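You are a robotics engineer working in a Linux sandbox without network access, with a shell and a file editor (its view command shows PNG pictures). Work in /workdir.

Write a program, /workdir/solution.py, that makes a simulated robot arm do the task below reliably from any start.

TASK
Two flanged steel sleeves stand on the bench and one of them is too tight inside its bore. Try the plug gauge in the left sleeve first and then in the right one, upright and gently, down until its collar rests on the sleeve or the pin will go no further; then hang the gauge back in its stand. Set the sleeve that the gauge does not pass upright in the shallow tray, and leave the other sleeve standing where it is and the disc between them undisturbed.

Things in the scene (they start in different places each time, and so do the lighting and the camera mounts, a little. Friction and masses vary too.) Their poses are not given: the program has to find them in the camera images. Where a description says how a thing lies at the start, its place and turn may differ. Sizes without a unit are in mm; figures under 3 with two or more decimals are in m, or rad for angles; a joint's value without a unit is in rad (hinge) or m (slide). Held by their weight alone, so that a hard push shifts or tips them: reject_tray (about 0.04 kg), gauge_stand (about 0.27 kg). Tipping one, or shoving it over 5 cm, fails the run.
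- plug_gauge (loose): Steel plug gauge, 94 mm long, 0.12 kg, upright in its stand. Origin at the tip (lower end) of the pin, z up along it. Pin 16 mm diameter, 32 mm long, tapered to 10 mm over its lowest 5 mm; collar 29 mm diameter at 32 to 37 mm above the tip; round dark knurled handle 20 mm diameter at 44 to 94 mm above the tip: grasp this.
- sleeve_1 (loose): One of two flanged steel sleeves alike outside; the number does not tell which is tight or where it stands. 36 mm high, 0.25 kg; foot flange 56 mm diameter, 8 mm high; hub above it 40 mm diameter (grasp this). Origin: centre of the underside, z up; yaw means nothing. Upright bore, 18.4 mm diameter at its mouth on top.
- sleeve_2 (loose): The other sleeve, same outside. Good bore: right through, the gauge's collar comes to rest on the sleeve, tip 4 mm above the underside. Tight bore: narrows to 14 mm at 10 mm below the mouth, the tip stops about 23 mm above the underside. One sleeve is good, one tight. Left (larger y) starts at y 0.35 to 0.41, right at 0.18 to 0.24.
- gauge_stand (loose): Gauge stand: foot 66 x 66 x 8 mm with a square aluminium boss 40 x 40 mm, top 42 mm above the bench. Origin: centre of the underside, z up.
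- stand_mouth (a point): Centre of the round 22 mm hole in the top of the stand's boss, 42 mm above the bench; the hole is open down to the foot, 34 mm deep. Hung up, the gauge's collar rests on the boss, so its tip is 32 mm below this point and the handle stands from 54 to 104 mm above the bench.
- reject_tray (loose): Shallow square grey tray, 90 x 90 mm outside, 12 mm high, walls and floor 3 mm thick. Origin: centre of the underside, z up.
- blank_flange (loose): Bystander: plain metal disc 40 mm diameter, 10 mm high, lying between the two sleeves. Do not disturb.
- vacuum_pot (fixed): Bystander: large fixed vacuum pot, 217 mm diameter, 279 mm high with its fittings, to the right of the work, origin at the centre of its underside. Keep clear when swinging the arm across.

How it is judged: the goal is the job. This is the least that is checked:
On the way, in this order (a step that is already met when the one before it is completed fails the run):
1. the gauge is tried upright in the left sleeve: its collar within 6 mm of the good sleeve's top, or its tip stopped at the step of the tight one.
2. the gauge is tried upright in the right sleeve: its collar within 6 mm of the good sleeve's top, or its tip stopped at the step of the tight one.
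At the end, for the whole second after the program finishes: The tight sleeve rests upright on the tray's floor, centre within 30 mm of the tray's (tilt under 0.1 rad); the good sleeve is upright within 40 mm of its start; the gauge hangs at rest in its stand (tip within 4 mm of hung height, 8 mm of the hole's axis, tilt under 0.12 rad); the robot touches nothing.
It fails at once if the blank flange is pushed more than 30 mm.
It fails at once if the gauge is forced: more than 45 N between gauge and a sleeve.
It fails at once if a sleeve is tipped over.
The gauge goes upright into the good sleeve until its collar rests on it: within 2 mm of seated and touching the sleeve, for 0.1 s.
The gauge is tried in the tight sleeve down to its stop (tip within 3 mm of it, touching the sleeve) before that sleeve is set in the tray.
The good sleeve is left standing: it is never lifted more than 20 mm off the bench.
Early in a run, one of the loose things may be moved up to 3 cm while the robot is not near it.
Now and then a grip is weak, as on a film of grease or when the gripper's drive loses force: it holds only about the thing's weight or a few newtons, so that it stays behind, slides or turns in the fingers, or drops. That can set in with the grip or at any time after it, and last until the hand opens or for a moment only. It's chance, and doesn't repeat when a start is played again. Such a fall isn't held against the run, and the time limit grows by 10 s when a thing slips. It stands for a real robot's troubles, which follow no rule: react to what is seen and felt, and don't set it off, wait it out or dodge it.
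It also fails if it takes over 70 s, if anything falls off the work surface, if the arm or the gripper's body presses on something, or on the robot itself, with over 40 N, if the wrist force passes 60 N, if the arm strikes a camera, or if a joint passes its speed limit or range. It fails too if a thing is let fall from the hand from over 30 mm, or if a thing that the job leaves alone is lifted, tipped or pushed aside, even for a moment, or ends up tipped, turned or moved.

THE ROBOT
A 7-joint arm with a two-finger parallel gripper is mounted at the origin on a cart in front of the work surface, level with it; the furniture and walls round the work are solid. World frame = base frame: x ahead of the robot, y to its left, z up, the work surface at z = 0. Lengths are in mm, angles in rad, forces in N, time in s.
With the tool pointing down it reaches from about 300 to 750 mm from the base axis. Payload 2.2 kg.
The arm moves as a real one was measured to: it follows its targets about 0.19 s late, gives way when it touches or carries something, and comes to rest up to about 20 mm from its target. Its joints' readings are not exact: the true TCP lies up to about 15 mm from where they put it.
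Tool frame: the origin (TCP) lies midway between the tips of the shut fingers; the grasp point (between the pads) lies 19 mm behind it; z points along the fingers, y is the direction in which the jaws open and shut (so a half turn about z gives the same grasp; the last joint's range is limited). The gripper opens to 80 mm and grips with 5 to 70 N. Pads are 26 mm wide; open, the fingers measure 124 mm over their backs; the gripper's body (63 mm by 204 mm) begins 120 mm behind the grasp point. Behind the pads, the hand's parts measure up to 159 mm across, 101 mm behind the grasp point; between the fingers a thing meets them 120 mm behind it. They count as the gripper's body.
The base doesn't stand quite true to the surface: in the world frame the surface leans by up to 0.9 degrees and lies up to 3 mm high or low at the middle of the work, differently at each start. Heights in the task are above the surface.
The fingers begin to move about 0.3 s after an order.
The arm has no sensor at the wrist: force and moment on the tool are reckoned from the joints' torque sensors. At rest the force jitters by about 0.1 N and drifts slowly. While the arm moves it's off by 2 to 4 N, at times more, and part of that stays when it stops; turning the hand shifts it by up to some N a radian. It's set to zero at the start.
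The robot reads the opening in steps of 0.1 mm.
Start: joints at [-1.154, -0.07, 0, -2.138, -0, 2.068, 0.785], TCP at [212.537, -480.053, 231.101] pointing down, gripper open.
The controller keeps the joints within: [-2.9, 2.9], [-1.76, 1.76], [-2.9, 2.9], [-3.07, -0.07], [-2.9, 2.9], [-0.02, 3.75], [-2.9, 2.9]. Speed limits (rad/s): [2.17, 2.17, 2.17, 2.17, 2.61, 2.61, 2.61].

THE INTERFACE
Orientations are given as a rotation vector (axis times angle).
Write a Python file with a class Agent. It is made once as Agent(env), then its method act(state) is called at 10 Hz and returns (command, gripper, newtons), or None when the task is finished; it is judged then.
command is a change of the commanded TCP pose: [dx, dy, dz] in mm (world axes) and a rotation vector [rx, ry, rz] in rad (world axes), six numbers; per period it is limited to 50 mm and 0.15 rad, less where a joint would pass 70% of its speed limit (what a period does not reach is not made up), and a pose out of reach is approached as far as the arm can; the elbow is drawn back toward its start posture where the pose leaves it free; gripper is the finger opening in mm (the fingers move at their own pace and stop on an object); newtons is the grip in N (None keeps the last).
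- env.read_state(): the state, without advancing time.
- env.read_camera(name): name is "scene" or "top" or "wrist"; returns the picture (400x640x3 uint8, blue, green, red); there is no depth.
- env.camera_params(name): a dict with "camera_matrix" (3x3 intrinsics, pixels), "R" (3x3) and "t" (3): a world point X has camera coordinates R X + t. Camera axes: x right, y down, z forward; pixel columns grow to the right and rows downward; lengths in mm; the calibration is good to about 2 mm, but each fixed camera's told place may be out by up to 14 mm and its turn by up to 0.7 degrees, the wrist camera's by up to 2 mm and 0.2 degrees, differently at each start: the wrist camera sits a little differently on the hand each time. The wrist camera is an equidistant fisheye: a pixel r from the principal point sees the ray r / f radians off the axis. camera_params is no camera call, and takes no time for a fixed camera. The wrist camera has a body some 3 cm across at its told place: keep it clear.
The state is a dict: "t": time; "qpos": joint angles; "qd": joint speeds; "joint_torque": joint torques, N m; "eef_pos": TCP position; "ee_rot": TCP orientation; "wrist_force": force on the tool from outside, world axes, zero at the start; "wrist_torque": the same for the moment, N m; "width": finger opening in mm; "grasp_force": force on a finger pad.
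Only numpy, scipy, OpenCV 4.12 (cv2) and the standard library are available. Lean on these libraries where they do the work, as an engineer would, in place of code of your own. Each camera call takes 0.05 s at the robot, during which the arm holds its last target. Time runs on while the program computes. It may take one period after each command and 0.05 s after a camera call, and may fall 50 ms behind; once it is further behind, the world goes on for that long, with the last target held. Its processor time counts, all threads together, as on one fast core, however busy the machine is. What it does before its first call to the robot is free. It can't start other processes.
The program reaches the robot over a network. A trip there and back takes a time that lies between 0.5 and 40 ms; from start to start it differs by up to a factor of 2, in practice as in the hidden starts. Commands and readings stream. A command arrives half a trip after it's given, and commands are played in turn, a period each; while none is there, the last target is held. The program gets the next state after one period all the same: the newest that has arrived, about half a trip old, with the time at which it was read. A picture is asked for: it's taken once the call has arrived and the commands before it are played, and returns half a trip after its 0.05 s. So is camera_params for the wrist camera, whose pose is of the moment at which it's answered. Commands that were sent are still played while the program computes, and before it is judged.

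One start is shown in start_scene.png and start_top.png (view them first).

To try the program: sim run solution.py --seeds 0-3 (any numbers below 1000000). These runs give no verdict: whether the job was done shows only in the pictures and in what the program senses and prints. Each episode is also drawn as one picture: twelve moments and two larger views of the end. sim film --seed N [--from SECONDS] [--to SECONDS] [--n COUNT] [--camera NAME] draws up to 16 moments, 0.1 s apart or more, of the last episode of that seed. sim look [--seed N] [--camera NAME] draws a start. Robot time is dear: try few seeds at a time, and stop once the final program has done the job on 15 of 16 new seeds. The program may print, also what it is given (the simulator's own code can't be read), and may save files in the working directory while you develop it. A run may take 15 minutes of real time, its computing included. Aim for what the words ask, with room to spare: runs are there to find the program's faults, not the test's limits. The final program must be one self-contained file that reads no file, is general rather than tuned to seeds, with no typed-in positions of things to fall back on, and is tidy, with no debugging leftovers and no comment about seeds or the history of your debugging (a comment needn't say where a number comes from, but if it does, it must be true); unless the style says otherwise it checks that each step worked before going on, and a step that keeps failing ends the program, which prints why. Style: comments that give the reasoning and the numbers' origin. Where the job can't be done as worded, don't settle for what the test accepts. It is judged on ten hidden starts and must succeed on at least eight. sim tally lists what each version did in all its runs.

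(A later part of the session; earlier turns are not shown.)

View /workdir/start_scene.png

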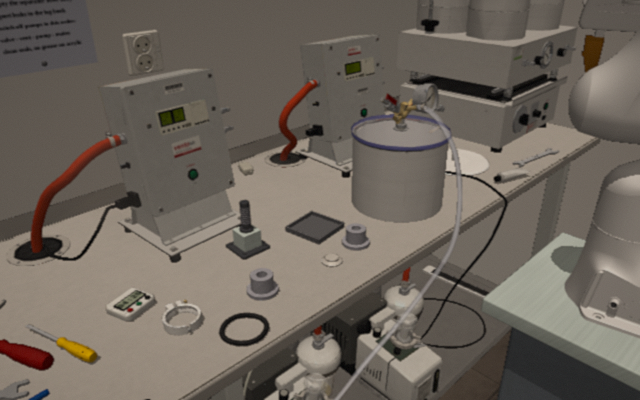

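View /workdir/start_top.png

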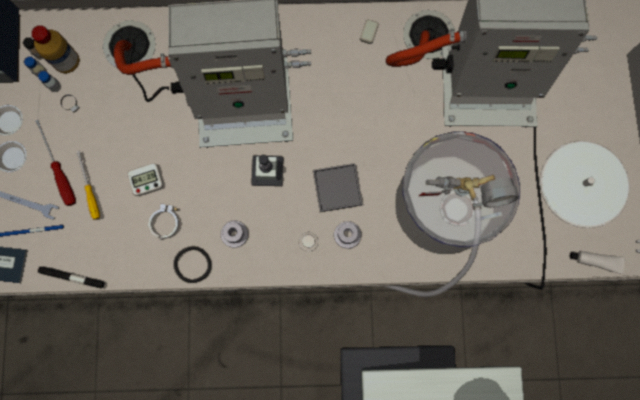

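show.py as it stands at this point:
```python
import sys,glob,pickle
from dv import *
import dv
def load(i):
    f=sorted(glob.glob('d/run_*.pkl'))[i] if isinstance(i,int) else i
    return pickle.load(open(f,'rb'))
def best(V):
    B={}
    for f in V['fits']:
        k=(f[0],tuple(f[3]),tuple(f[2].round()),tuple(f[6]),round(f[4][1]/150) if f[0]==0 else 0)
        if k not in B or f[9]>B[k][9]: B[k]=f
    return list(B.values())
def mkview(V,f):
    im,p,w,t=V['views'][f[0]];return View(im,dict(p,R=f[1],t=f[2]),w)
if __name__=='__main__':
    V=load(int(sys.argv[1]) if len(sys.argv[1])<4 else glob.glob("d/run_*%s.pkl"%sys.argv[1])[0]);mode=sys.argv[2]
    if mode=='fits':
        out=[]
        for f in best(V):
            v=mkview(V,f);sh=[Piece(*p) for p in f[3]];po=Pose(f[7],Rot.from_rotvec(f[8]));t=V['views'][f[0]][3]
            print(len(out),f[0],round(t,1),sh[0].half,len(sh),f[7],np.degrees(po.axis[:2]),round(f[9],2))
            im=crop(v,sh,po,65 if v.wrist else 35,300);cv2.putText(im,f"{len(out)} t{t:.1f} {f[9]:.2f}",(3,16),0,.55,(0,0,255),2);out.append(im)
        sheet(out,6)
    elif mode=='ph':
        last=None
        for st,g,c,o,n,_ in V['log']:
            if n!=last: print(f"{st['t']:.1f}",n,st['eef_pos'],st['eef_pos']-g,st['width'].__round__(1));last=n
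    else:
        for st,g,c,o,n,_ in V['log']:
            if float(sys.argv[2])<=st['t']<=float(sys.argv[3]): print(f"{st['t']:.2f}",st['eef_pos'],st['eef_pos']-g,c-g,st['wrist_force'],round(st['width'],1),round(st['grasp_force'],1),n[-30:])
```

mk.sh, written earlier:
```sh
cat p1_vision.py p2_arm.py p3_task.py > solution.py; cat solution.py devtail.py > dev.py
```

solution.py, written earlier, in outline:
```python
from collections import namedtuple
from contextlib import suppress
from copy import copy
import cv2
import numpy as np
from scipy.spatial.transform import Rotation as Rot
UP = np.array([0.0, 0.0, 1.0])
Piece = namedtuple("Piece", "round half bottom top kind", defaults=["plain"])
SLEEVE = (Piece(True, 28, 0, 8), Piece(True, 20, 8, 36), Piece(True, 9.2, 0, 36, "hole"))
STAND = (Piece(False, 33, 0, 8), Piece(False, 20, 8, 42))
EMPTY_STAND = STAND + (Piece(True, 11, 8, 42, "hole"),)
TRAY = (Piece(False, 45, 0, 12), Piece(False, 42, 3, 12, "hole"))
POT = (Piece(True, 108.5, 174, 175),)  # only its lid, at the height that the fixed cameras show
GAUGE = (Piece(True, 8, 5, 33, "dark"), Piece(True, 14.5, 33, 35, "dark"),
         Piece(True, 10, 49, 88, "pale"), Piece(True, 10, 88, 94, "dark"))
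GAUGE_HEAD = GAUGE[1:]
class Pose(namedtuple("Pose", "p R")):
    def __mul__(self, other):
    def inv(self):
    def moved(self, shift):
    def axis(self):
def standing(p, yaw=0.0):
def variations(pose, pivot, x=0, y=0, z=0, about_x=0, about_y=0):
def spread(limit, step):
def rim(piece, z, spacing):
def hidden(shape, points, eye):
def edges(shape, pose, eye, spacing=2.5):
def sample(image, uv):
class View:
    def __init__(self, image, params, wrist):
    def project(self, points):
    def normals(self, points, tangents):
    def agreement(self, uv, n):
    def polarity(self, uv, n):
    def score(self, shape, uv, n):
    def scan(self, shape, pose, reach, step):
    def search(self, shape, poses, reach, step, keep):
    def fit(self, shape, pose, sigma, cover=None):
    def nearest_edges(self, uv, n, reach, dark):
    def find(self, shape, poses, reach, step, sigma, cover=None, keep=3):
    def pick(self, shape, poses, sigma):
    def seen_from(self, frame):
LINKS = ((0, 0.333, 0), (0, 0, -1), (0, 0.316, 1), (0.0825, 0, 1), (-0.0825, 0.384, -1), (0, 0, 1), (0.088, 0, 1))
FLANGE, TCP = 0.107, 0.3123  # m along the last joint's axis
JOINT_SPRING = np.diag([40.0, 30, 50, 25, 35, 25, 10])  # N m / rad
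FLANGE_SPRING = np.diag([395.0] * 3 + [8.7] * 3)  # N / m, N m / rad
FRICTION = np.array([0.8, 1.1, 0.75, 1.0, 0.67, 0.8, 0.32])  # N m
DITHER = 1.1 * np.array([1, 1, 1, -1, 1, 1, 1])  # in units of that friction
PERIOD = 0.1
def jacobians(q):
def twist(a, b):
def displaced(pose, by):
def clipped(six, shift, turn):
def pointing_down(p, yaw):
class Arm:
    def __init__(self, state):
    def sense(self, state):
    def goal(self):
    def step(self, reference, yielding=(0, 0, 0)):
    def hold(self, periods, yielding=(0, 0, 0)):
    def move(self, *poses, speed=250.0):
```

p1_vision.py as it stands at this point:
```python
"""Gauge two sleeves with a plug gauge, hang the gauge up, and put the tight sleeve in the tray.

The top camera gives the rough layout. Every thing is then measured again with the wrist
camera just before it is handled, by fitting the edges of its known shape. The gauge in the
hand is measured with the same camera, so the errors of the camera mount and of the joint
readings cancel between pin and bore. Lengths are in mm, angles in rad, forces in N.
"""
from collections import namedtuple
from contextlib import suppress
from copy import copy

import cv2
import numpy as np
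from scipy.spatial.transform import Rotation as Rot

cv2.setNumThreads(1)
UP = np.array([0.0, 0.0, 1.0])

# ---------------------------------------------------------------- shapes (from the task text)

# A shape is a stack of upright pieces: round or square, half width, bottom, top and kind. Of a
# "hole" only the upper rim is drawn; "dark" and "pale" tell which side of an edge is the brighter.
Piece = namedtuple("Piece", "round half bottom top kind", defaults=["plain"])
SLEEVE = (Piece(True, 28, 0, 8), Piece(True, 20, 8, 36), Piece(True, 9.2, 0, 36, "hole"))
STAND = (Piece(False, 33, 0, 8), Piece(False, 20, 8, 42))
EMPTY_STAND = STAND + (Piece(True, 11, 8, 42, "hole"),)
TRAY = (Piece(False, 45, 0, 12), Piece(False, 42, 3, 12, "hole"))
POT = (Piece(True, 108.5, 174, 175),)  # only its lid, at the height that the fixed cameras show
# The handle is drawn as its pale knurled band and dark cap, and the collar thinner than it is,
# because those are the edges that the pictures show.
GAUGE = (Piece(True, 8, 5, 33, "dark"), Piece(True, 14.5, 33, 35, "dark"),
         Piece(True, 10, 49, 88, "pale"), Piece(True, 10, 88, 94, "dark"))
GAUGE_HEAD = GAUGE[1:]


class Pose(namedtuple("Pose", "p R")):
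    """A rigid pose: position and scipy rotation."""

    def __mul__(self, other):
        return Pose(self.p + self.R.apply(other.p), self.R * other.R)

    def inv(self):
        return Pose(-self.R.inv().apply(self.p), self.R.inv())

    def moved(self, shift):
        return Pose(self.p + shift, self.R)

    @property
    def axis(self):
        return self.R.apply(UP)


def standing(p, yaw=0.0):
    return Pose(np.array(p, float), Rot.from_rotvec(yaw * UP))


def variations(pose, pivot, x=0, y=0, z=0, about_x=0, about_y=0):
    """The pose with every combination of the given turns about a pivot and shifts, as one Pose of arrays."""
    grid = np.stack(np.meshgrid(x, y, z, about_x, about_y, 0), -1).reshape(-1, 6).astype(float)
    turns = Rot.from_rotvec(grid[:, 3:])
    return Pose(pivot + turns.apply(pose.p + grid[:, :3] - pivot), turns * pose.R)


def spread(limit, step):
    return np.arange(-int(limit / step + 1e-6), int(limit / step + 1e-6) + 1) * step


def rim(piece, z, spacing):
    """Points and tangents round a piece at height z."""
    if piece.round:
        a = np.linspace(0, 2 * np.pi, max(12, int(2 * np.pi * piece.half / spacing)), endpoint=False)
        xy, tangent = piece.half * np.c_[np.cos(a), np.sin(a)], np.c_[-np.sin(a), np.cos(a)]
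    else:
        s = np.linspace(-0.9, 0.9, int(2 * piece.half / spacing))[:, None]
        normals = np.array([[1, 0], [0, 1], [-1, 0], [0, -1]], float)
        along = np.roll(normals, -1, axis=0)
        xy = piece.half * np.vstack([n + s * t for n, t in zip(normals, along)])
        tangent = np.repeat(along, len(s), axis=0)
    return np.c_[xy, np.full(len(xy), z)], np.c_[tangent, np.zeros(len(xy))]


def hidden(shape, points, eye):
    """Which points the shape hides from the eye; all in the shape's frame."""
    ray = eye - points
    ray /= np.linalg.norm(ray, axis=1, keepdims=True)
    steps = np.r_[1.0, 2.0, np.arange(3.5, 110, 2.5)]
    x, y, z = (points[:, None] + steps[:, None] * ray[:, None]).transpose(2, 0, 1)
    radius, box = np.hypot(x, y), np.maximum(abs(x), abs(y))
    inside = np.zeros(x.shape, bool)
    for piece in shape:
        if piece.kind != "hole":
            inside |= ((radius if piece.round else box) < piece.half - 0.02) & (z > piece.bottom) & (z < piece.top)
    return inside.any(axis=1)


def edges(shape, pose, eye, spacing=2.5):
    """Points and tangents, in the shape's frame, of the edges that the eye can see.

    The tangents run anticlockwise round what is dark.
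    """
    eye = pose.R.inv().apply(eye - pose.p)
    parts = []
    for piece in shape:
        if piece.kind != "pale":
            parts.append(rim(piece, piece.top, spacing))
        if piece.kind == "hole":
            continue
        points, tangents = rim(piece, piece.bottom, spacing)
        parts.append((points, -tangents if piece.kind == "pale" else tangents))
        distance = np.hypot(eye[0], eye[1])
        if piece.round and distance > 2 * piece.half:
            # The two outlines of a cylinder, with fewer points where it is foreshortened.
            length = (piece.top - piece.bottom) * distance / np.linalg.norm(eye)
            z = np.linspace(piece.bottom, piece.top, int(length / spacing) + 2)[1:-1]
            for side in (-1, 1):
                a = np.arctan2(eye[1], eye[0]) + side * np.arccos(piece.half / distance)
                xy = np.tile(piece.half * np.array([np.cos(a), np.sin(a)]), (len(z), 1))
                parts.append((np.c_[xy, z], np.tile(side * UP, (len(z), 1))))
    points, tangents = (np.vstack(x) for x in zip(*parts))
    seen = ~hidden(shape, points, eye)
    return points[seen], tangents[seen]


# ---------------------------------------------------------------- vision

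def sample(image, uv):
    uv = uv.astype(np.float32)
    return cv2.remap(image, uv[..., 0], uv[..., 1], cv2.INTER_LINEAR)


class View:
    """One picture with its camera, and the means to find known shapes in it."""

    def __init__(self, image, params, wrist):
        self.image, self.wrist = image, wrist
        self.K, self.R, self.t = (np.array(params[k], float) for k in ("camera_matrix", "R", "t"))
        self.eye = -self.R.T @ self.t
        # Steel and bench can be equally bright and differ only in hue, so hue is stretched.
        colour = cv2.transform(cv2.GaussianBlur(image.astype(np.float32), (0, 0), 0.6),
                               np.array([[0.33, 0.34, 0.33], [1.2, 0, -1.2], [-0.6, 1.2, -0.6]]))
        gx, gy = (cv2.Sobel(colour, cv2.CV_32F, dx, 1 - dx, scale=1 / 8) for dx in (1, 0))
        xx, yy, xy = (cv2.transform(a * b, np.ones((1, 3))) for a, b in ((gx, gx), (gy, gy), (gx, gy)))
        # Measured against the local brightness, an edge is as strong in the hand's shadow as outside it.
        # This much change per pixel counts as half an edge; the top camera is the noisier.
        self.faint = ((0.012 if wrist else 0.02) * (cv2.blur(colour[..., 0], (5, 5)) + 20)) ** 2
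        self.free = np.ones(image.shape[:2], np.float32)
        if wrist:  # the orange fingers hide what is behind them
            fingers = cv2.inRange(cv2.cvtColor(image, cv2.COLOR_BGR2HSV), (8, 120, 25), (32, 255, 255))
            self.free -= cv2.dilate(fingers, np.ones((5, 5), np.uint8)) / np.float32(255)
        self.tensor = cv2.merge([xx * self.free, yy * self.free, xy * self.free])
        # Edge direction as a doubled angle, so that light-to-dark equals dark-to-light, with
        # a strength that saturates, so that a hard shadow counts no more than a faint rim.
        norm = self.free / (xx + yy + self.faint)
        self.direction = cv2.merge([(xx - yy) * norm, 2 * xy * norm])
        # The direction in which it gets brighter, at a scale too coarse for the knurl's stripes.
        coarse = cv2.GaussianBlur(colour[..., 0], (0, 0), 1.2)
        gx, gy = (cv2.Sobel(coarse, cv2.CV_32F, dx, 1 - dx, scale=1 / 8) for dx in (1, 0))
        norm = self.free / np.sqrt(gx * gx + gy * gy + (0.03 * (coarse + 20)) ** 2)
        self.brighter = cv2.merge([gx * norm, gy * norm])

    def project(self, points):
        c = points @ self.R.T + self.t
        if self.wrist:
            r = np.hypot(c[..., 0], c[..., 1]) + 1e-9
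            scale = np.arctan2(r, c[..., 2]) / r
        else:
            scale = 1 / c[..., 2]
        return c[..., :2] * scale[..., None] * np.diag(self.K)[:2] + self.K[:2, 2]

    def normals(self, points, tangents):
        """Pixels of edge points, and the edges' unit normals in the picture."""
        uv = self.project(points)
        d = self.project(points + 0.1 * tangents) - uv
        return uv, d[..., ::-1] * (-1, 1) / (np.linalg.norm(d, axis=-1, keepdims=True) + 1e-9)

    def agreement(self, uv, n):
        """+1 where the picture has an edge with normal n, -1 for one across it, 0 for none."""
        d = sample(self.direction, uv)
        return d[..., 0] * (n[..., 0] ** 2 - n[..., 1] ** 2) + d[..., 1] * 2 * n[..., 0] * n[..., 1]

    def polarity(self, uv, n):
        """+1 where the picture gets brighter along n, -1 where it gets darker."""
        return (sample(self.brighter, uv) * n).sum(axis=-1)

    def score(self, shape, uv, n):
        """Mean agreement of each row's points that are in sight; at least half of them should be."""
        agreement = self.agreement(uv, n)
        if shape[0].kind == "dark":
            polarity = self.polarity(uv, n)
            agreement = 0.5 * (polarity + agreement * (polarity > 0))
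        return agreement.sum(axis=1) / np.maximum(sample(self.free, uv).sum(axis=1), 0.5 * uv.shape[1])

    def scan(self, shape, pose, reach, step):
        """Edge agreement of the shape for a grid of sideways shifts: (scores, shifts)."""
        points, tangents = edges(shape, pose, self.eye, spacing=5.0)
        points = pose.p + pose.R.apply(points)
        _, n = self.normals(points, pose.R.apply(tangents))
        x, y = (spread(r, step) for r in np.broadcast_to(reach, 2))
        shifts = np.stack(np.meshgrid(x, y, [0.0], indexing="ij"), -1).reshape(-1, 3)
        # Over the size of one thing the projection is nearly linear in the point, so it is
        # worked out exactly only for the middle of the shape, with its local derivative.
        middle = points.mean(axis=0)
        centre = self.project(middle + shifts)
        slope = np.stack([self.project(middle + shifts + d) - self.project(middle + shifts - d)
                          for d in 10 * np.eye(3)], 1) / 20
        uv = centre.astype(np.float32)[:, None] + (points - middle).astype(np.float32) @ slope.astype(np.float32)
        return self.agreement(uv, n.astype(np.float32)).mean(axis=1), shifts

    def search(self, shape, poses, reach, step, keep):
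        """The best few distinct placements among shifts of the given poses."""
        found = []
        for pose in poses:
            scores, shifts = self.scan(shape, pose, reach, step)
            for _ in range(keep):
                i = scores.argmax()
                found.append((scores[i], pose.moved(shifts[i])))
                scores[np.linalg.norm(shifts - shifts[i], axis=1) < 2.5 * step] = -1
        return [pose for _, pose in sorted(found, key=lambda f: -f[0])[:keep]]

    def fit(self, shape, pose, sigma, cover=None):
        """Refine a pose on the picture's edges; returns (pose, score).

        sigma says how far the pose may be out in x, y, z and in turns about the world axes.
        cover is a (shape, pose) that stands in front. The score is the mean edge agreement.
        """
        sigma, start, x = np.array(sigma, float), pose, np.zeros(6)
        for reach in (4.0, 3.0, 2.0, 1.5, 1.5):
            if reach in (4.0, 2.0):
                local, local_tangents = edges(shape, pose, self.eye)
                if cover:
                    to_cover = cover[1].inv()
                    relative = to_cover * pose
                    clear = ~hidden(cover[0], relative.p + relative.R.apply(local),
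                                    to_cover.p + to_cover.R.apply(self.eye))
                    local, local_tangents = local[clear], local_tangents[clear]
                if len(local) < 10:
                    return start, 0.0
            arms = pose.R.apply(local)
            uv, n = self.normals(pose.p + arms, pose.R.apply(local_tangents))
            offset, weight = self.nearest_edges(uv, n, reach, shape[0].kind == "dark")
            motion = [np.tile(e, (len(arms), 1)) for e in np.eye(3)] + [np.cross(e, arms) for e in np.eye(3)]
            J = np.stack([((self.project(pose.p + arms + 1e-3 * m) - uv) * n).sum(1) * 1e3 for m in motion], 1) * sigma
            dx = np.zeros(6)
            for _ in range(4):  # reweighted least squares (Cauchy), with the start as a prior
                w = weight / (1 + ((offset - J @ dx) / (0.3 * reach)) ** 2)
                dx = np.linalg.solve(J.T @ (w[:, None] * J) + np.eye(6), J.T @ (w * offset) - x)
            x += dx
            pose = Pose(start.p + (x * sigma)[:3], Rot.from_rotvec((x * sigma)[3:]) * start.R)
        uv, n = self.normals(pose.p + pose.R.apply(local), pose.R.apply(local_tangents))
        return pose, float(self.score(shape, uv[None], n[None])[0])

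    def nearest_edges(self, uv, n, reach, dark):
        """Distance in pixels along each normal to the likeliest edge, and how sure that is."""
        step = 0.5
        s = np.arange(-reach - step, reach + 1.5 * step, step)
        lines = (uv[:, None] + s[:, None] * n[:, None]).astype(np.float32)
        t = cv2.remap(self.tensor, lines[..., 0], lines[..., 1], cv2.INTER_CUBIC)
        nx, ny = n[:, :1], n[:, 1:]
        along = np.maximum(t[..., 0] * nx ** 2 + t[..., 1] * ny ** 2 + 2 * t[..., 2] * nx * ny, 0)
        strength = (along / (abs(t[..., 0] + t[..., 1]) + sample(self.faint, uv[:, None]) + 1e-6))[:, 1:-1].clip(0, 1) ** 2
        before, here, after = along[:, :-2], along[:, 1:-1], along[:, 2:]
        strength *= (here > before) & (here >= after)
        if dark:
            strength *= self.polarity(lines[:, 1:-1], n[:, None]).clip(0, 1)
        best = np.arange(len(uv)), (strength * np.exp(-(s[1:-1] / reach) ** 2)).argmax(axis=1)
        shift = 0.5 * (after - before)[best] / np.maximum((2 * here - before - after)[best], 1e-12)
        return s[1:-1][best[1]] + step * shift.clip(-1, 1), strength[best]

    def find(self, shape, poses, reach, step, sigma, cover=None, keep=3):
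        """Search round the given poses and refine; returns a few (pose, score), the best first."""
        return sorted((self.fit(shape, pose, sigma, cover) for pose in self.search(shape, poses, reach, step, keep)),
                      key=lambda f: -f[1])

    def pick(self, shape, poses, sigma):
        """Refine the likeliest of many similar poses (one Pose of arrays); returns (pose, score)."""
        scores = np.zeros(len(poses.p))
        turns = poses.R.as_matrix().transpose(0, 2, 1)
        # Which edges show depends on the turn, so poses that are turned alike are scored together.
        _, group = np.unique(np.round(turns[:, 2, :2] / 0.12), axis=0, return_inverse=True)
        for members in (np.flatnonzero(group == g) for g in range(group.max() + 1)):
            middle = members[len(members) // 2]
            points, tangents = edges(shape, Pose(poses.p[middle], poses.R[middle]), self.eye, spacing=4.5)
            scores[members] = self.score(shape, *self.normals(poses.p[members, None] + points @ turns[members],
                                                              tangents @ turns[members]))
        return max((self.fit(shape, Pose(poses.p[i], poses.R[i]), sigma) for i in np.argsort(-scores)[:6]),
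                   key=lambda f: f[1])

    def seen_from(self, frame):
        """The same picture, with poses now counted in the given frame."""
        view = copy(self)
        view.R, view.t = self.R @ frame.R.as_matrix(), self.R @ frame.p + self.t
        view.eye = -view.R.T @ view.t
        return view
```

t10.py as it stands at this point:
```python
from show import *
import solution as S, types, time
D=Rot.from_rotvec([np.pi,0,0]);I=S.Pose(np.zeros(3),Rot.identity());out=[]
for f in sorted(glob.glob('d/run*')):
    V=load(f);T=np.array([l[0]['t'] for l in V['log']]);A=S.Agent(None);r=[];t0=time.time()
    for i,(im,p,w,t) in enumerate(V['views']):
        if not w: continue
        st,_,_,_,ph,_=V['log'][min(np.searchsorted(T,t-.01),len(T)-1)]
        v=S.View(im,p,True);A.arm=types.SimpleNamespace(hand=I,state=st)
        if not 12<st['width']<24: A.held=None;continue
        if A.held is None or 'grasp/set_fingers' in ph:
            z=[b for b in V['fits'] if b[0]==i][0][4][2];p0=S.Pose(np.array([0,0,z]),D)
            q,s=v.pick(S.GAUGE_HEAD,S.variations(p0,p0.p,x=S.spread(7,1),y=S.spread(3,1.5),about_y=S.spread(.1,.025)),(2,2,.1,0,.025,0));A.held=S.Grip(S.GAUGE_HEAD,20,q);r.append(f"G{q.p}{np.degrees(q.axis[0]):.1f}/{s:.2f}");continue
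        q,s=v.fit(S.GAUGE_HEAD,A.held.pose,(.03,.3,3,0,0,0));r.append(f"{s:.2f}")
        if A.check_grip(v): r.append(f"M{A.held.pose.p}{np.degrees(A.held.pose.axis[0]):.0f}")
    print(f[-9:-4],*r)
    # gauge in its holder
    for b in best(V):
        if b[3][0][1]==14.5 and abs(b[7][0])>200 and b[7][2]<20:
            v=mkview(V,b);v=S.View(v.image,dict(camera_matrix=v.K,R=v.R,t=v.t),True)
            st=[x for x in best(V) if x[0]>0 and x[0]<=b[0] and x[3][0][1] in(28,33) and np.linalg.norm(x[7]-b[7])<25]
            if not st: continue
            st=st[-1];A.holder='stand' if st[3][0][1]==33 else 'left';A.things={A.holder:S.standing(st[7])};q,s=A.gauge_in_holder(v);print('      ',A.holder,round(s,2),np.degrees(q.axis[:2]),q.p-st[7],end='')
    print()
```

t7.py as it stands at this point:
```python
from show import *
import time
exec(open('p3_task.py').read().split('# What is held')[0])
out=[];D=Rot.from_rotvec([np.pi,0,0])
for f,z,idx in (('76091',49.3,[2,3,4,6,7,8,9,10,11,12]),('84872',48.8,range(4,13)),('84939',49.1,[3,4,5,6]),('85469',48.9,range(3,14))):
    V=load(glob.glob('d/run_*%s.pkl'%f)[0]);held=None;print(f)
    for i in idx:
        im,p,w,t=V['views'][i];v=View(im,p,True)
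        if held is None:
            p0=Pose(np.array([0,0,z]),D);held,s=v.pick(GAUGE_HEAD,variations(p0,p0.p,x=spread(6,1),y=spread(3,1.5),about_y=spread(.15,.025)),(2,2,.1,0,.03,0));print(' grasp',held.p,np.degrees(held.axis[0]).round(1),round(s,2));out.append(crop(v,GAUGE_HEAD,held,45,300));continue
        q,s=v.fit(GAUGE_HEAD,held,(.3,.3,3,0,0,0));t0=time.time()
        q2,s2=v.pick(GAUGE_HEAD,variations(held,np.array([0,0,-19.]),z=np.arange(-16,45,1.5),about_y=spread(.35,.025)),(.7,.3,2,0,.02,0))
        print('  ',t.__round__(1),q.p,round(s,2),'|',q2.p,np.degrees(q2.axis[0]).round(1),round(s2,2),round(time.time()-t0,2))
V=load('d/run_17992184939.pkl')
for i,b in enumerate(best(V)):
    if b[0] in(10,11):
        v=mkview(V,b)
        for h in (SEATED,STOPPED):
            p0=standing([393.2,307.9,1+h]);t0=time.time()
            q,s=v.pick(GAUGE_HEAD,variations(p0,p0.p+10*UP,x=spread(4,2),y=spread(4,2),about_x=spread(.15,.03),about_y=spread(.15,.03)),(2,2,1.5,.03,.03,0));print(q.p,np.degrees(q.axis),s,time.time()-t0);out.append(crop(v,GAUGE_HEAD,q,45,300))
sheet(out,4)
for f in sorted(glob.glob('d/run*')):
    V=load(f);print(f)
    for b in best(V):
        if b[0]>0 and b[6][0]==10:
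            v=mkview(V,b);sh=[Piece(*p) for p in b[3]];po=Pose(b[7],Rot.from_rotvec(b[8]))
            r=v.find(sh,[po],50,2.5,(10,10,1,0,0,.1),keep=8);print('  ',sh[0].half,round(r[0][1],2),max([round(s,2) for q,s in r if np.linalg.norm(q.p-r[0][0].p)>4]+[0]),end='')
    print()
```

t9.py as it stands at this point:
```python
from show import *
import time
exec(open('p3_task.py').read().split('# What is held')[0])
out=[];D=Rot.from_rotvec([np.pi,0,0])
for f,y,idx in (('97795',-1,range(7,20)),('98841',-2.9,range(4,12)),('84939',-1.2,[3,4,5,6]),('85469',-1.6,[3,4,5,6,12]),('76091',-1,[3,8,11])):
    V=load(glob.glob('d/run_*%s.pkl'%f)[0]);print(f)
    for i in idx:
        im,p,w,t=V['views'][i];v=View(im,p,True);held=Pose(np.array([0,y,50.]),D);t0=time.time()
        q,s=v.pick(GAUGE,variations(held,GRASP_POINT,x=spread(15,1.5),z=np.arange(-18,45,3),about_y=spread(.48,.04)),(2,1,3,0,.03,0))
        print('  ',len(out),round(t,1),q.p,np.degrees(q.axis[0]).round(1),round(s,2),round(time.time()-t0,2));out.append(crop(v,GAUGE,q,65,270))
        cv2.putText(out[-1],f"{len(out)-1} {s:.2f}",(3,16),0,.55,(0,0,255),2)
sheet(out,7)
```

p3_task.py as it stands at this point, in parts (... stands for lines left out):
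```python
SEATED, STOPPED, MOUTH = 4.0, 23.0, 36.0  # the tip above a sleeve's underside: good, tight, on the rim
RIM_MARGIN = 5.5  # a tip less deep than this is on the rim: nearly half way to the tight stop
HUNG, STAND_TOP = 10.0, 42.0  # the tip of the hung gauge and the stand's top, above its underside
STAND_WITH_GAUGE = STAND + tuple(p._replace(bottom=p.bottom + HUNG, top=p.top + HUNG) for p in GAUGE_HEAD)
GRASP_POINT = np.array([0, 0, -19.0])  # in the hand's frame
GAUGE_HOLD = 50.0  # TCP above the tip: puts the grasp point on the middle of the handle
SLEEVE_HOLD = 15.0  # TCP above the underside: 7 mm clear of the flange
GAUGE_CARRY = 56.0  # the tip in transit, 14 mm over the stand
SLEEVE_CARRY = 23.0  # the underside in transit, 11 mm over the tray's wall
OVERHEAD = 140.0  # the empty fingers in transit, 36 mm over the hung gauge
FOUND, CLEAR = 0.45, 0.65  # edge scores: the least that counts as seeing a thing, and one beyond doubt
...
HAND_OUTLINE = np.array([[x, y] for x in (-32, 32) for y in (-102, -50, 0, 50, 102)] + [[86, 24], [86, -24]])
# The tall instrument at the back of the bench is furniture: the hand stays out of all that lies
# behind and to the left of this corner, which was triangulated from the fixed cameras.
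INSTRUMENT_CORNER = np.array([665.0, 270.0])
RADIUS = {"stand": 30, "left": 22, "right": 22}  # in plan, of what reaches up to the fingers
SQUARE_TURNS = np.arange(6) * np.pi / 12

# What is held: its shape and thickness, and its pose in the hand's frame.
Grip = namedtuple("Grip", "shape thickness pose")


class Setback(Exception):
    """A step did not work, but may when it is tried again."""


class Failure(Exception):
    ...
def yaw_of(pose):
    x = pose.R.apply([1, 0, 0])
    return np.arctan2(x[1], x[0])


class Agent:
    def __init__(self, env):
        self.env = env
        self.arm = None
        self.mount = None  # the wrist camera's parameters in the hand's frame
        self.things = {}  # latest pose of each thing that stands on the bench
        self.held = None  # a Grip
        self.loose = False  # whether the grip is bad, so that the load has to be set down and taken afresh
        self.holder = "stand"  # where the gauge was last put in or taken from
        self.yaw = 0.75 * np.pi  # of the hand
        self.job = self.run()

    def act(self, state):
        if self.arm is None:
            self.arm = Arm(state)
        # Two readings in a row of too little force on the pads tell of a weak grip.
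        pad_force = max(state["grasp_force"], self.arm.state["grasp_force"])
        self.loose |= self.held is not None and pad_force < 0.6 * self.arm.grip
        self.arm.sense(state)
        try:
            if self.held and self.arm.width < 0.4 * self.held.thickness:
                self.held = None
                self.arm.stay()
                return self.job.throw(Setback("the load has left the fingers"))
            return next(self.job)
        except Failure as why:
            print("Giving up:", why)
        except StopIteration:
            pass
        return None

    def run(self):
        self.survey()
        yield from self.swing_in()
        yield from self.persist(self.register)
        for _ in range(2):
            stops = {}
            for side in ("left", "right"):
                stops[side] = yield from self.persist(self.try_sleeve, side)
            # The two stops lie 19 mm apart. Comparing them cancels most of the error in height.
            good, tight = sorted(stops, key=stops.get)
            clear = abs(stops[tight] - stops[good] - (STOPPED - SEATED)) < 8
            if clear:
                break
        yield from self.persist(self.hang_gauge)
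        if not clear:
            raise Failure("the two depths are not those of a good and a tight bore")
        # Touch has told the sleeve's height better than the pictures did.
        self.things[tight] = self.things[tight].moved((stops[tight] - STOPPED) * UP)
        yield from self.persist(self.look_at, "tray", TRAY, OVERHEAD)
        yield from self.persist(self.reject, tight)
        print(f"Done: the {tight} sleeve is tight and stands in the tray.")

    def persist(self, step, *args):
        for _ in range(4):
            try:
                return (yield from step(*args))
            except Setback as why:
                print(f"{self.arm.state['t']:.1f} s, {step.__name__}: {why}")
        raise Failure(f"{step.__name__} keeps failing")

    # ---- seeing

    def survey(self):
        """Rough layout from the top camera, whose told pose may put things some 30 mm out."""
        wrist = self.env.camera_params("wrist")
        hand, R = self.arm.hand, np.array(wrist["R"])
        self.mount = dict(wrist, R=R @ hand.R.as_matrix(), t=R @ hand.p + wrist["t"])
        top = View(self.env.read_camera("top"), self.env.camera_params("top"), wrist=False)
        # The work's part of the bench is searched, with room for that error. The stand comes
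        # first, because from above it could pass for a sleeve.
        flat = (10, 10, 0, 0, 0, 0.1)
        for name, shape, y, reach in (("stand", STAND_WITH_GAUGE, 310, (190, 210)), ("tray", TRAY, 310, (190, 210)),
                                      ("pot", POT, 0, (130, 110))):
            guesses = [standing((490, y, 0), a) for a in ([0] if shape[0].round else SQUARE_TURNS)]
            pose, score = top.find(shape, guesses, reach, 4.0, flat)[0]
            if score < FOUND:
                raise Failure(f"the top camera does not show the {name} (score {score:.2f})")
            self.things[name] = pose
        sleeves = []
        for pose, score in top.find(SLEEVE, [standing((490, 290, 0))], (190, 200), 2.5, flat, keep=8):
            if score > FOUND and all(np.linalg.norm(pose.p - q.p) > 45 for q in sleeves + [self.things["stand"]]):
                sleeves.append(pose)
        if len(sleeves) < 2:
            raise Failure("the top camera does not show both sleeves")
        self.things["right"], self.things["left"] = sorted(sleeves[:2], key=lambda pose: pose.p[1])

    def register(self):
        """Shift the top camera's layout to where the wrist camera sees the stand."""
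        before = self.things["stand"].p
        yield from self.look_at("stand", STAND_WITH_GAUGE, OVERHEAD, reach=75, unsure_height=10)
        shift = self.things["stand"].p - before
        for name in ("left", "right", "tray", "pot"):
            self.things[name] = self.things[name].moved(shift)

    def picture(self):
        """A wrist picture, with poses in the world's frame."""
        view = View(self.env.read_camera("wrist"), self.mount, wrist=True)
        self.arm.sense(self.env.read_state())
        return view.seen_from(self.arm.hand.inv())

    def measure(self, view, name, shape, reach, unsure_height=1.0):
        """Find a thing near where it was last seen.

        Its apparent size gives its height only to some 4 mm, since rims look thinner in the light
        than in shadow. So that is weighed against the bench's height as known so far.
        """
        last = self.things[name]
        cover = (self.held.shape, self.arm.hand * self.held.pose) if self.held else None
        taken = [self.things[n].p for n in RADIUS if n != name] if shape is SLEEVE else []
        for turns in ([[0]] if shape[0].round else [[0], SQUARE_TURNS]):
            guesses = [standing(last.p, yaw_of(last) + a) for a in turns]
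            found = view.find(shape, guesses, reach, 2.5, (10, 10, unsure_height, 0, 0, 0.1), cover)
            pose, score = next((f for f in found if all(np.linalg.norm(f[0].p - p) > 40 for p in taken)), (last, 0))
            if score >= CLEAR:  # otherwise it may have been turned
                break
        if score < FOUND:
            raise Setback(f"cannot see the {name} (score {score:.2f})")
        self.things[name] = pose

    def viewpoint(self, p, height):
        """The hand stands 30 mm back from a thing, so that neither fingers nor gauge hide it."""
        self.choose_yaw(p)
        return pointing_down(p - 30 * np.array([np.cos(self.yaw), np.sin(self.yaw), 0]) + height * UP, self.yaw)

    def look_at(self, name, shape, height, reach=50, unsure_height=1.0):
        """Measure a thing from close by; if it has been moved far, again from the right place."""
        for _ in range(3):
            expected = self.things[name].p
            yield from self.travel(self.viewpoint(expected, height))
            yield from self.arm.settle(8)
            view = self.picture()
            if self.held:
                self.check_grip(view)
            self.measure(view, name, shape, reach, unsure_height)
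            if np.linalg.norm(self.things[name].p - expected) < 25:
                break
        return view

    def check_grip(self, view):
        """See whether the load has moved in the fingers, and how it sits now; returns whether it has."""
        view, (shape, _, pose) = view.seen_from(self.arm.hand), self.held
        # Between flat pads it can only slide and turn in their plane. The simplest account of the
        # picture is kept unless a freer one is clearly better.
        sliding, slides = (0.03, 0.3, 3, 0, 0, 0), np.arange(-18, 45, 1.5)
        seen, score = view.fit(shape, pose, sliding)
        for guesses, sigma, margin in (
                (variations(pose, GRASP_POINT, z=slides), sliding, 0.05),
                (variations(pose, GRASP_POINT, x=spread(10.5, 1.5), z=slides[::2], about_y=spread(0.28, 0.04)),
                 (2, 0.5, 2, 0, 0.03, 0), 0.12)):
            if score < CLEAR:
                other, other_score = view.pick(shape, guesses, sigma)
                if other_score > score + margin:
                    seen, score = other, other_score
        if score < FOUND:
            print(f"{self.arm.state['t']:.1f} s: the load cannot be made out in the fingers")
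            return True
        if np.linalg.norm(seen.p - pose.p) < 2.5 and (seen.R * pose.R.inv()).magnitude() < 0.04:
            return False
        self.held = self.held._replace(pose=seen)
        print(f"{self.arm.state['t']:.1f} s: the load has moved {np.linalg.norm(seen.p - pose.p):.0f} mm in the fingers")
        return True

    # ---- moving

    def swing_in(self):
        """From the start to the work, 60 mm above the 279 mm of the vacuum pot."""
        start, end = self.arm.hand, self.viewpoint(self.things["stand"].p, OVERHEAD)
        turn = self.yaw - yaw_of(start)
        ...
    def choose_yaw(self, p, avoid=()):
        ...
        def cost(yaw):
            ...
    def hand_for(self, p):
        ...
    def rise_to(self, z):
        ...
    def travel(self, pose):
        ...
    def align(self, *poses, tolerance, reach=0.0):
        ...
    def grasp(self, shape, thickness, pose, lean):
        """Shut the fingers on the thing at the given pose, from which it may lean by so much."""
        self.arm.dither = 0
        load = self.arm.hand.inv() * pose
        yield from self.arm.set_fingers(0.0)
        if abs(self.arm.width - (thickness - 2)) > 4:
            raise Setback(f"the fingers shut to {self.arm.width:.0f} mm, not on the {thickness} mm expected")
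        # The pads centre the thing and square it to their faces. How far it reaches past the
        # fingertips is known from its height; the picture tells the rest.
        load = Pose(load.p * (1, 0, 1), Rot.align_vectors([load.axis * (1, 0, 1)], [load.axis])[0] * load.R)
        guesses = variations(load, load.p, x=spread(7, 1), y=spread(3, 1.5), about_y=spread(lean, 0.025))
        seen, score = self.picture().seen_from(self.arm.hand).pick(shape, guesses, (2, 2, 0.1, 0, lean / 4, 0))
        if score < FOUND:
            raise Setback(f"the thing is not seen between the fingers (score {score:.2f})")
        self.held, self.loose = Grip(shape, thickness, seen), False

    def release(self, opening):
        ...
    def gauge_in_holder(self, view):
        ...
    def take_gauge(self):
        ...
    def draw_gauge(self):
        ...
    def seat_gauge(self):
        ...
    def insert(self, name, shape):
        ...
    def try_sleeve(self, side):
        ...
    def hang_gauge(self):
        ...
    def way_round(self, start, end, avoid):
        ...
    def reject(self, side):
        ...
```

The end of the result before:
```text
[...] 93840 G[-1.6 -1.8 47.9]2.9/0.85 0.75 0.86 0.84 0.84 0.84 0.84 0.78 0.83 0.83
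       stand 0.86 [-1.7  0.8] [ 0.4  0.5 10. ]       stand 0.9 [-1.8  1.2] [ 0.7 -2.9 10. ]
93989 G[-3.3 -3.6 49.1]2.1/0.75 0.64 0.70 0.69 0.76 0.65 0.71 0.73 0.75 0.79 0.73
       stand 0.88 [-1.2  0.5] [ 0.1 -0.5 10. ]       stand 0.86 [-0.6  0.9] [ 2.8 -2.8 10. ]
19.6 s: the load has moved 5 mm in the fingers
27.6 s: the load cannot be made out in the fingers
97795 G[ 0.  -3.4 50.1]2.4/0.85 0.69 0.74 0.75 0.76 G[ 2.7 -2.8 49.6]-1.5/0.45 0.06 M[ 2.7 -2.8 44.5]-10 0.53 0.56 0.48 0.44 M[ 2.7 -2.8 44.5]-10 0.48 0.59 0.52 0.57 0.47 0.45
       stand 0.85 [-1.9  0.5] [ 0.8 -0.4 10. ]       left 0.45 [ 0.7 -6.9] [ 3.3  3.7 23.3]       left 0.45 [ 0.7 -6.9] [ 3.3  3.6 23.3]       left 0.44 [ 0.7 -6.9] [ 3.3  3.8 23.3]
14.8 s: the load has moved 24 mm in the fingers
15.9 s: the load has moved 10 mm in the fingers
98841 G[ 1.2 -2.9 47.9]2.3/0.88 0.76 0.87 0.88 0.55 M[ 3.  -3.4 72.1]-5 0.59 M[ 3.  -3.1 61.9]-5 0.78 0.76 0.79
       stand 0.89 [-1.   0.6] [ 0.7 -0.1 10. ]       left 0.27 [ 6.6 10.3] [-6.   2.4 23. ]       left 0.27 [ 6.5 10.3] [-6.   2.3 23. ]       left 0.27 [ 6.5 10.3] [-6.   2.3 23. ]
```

```bash
cd /workdir; python3 - <<'E'
s=open('p1_vision.py').read()
s=s.replace('''    def seen_from''','''    def texture(self, shape, pose):
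        """The picture's fine detail over the shape's outline, as a vector of length 1."""
        points, _ = edges(shape, pose, self.eye)
        mask = np.zeros(self.free.shape, np.uint8)
        cv2.fillConvexPoly(mask, cv2.convexHull(self.project(pose.p + pose.R.apply(points)).astype(np.int32)), 1)
        detail = self.brighter[mask > 0].ravel()
        return detail / (np.linalg.norm(detail) + 1e-9)

    def seen_from''')
open('p1_vision.py','w').write(s)
E
sh mk.sh; cat > t11.py <<'E'
from show import *
import solution as S, types, time
D=Rot.from_rotvec([np.pi,0,0])
for f in sorted(glob.glob('d/run*')):
    V=load(f);T=np.array([l[0]['t'] for l in V['log']]);held=None;r=[]
    for i,(im,p,w,t) in enumerate(V['views']):
        if not w: continue
        st,_,_,_,ph,_=V['log'][min(np.searchsorted(T,t-.01),len(T)-1)]
        v=S.View(im,p,True)
        if not 12<st['width']<24: held=None;continue
        if held is None or 'grasp/set_fingers' in ph:
            b=[b for b in V['fits'] if b[0]==i][0];held=S.Pose(np.array([0,b[7][1],49]),D);ref=v.texture(S.GAUGE_HEAD,held);r.append('G')
            r.append('(shift %s)'%np.round([100*ref@S.View(np.roll(im,k,0),p,True).texture(S.GAUGE_HEAD,held) for k in (1,2,3)]));continue
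        x=v.texture(S.GAUGE_HEAD,held);r.append(f"{x@ref:.2f}");ref=x
    print(f[-9:-4],*r)
V=load('d/run_17992184939.pkl');A=S.Agent(None)
for b in best(V):
    if b[0] in(10,11):
        v=mkview(V,b);v=S.View(v.image,dict(camera_matrix=v.K,R=v.R,t=v.t),True);A.holder='left';A.things={'left':S.standing([393.2,307.9,4.2]),'right':S.standing([0,0,0]),'stand':S.standing([0,0,0])}
        try: A.measure(v,'left',S.SLEEVE,12,.3)
        except S.Setback as e: print(e)
        t=time.time();q,s=A.gauge_in_holder(v);print(A.things['left'].p,q.p,np.degrees(q.axis),s,time.time()-t)
E
python3 t11.py
```

```text
76091 G (shift [93. 80. 66.]) 0.98 0.96 0.99 0.93 0.95 0.58 0.69 0.82 0.61 0.94
84145
84872 G (shift [93. 77. 58.]) 0.94 0.90 0.96 0.94 0.95 0.96 0.97 0.95 0.97
84939 G (shift [89. 68. 47.]) 0.82 0.82 0.92 G (shift [89. 68. 46.]) 0.93 0.86
85469 G (shift [93. 80. 65.]) 0.92 0.43 0.93 G (shift [93. 80. 63.]) 0.97 0.97 0.97 0.97 0.95 0.94
89375 G (shift [89. 66. 40.]) 0.83 0.87 0.81 0.89 0.80 0.82 0.83 0.87 0.82
89433 G (shift [90. 70. 50.]) 0.89 0.92 0.96 0.95 0.91 0.91 0.93 0.90 0.91
89444 G (shift [91. 72. 52.]) 0.88 0.91 0.98 0.96 0.96 0.99 0.99 0.94 0.92
89778 G (shift [93. 80. 65.]) 0.86 0.86 0.95 0.94 0.92 0.96 0.96 0.92 0.91
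90310 G (shift [93. 79. 62.]) 0.87 0.84 0.92 0.94 0.93 0.92 0.96 0.89 0.95
90449 G (shift [91. 74. 55.]) 0.94 0.91 0.94 0.91 0.89 0.89 0.89 0.97 0.98
92319 G (shift [91. 74. 55.]) 0.72 0.73 0.90 0.92 0.75 0.91 0.91 0.90 0.88
92322 G (shift [92. 76. 58.]) 0.90 0.89 0.92 0.93 0.76 0.81 0.72 0.75 0.94
92324 G (shift [92. 75. 56.]) 0.96 0.92 0.94 0.98 0.96 0.98 0.99 0.93 0.94
92332 G (shift [92. 74. 53.]) 0.94 0.93 0.89 0.92 0.86 0.79 0.77 0.93 0.97 0.89
93601 G (shift [93. 78. 62.]) 0.98 0.98 0.98 0.98 0.95 0.94 0.99 0.94 0.95
93675 G (shift [93. 79. 63.]) 0.96 0.93 0.98 0.98 0.93 0.96 0.99 0.91 0.98
93840 G (shift [91. 72. 52.]) 0.90 0.91 0.98 0.98 0.93 0.96 0.96 0.90 0.96
93989 G (shift [90. 69. 45.]) 0.85 0.81 0.99 0.91 0.88 0.87 0.91 0.91 0.94 0.95
97795 G (shift [91. 73. 53.]) 0.88 0.89 0.98 0.98 G (shift [83. 54. 36.]) 0.86 0.81 0.87 0.84 0.74 0.69 0.92 0.86 0.81 0.91 0.88
98841 G (shift [92. 75. 56.]) 0.92 0.97 0.98 0.22 -0.08 0.94 0.96 0.87
[393.4 302.9   4.2] [391.9 301.2  27.3] [11.5 -0.9 56.1] 0.8527843872562795 0.3443119525909424
[393.7 303.2   4.2] [393.4 301.2  26.7] [ 7.2 -5.9 56.5] 0.8549300277979063 0.39312744140625
```

```bash
cd /workdir; python3 - <<'E'
s=open('p3_task.py').read()
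def rep(a,b):
    global s
    assert s.count(a)==1,(a,s.count(a));s=s.replace(a,b)
def between(a,b,c):
    global s
    i=s.index(a);j=s.index(b,i);s=s[:i]+c+s[j:]
rep('''# What is held: its shape and thickness, and its pose in the hand's frame.
Grip = namedtuple("Grip", "shape thickness pose")''','''# What is held: its shape and thickness, its pose in the hand's frame, and how it last looked.
Grip = namedtuple("Grip", "shape thickness pose texture")''')
between("        view, (shape, _, pose)","    # ---- moving",'''        view, (shape, _, pose, texture) = view.seen_from(self.arm.hand), self.held
        sliding, slides = (0.03, 0.3, 3, 0, 0, 0), np.arange(-18, 45, 1.5)
        seen, score = view.fit(shape, pose, sliding)
        # A load that has moved a few pixels no longer matches its last picture.
        doubtful = score < CLEAR and view.texture(shape, pose) @ texture < 0.7
        if doubtful:
            # Between flat pads it can only slide and turn in their plane. The simplest account
            # of the picture is kept unless a freer one is clearly better.
            turned = variations(pose, GRASP_POINT, x=spread(15, 1.5), z=slides[::2], about_y=spread(0.28, 0.04))
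            for guesses, sigma, margin in ((variations(pose, GRASP_POINT, z=slides), sliding, 0.05),
                                           (turned, (2, 0.5, 2, 0, 0.03, 0), 0.12)):
                if score < CLEAR + 0.1:
                    other, other_score = view.pick(shape, guesses, sigma)
                    if other_score > score + margin:
                        seen, score = other, other_score
        unseen = doubtful and score < FOUND
        shift = np.linalg.norm(seen.p - pose.p)
        moved = not unseen and (shift > 2.5 or (seen.R * pose.R.inv()).magnitude() > 0.04)
        if moved:
            pose = seen
            print(f"{self.arm.state['t']:.1f} s: the load has moved {shift:.0f} mm in the fingers")
        self.held = self.held._replace(pose=pose, texture=view.texture(shape, pose))
        return moved or unseen

''')
rep('''        seen, score = self.picture().seen_from(self.arm.hand).pick(shape''','''        view = self.picture().seen_from(self.arm.hand)
        seen, score = view.pick(shape''')
rep("Grip(shape, thickness, seen), False","Grip(shape, thickness, seen, view.texture(shape, seen)), False")
open('p3_task.py','w').write(s)
E
sh mk.sh; sed -i 's/S.Grip(S.GAUGE_HEAD,20,q)/S.Grip(S.GAUGE_HEAD,20,q,v.texture(S.GAUGE_HEAD,q))/; /# gauge in its holder/,$d' t10.py; python3 t10.py | grep -E "M|moved"
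(cat dev.py; echo "MODE='weak'"; cat inj.py) > dev_weak.py; (cat dev.py; echo "MODE='stay'"; cat inj.py) > dev_stay.py
```

```bash
cd /workdir; sim run dev_weak.py --seeds 15; sim run dev_stay.py --seeds 10; python3 audit.py 2
```

```text
10.9 s: the load has moved 6 mm in the fingers
85469 G[ 0.5 -1.6 48.6]2.5/0.87 0.69 0.89 M[ 0.5 -1.7 54.8]2 0.89 G[-1.3 -1.6 51.6]1.7/0.77 0.77 0.80 0.78 0.77 0.64 0.78
29.1 s: the load has moved 1 mm in the fingers
97795 G[ 0.  -3.4 50.1]2.4/0.85 0.69 0.74 0.75 0.76 G[ 2.7 -2.8 49.6]-1.5/0.45 0.06 0.45 0.28 0.34 0.26 0.38 M[ 2.  -2.9 50.3]-12 0.57 0.51 0.55 0.51 0.52
14.8 s: the load has moved 29 mm in the fingers
15.9 s: the load has moved 7 mm in the fingers
16.5 s: the load has moved 3 mm in the fingers
98841 G[ 1.2 -2.9 47.9]2.3/0.88 0.76 0.87 0.88 0.55 M[ 4.7 -3.8 77. ]-9 0.68 M[ 4.7 -3.7 70. ]-9 0.71 M[ 4.7 -3.6 66.9]-9 0.71 0.81
```

```text
seed 15: ran (47.43 s, 0.62 s of it while the program computed)
  peaks (forces smoothed over 0.04 s; joint_speed as a share of its limit): {'wrist_N': 6.53, 'joint_speed': 0.6}
  printed:
    The tip stops 18.9 mm above the underside of the left sleeve.
    The tip stops -0.5 mm above the underside of the right sleeve.
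    Done: the left sleeve is tight and stands in the tray.
    /workdir/d/run_17992203667.pkl
seed 15 drawn, picture: /workdir/pics/film_24_15.png
1 run
seed 10: ran (74.28 s, 1.13 s of it while the program computed)
  peaks (forces smoothed over 0.04 s; joint_speed as a share of its limit): {'wrist_N': 6.83, 'joint_speed': 0.59}
  printed:
    The tip stops 23.3 mm above the underside of the left sleeve.
      low pad force 14.6 0.0 21.5 ['draw_gauge', 'move']
      low pad force 14.7 0.0 22.8 ['draw_gauge', 'hold']
      low pad force 14.8 0.0 23.0 ['draw_gauge', 'hold']
    15.0 s: the load has moved 27 mm in the fingers
      low pad force 14.9 0.0 23.0 ['rise_to', 'move']
      low pad force 15.2 0.0 23.0 ['rise_to', 'move']
    15.8 s, try_sleeve: the load has left the fingers
    The tip stops 1.7 mm above the underside of the right sleeve.
    47.7 s, reject: the load has left the fingers
    59.3 s, reject: the thing is not seen between the fingers (score 0.34)
    Done: the left sleeve is tight and stands in the tray.
    /workdir/d/run_17992206080.pkl
seed 10 drawn, picture: /workdir/pics/film_25_10.png
1 run
203667 46.1 pot 24 instr 64 entry [] press [] in tray [ 3.6 -0.3  5.7] minscore 0.72
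206080 72.9 pot 26 instr 43 entry [] press [] in tray [0.2 0.  0.5] minscore 0.55
```

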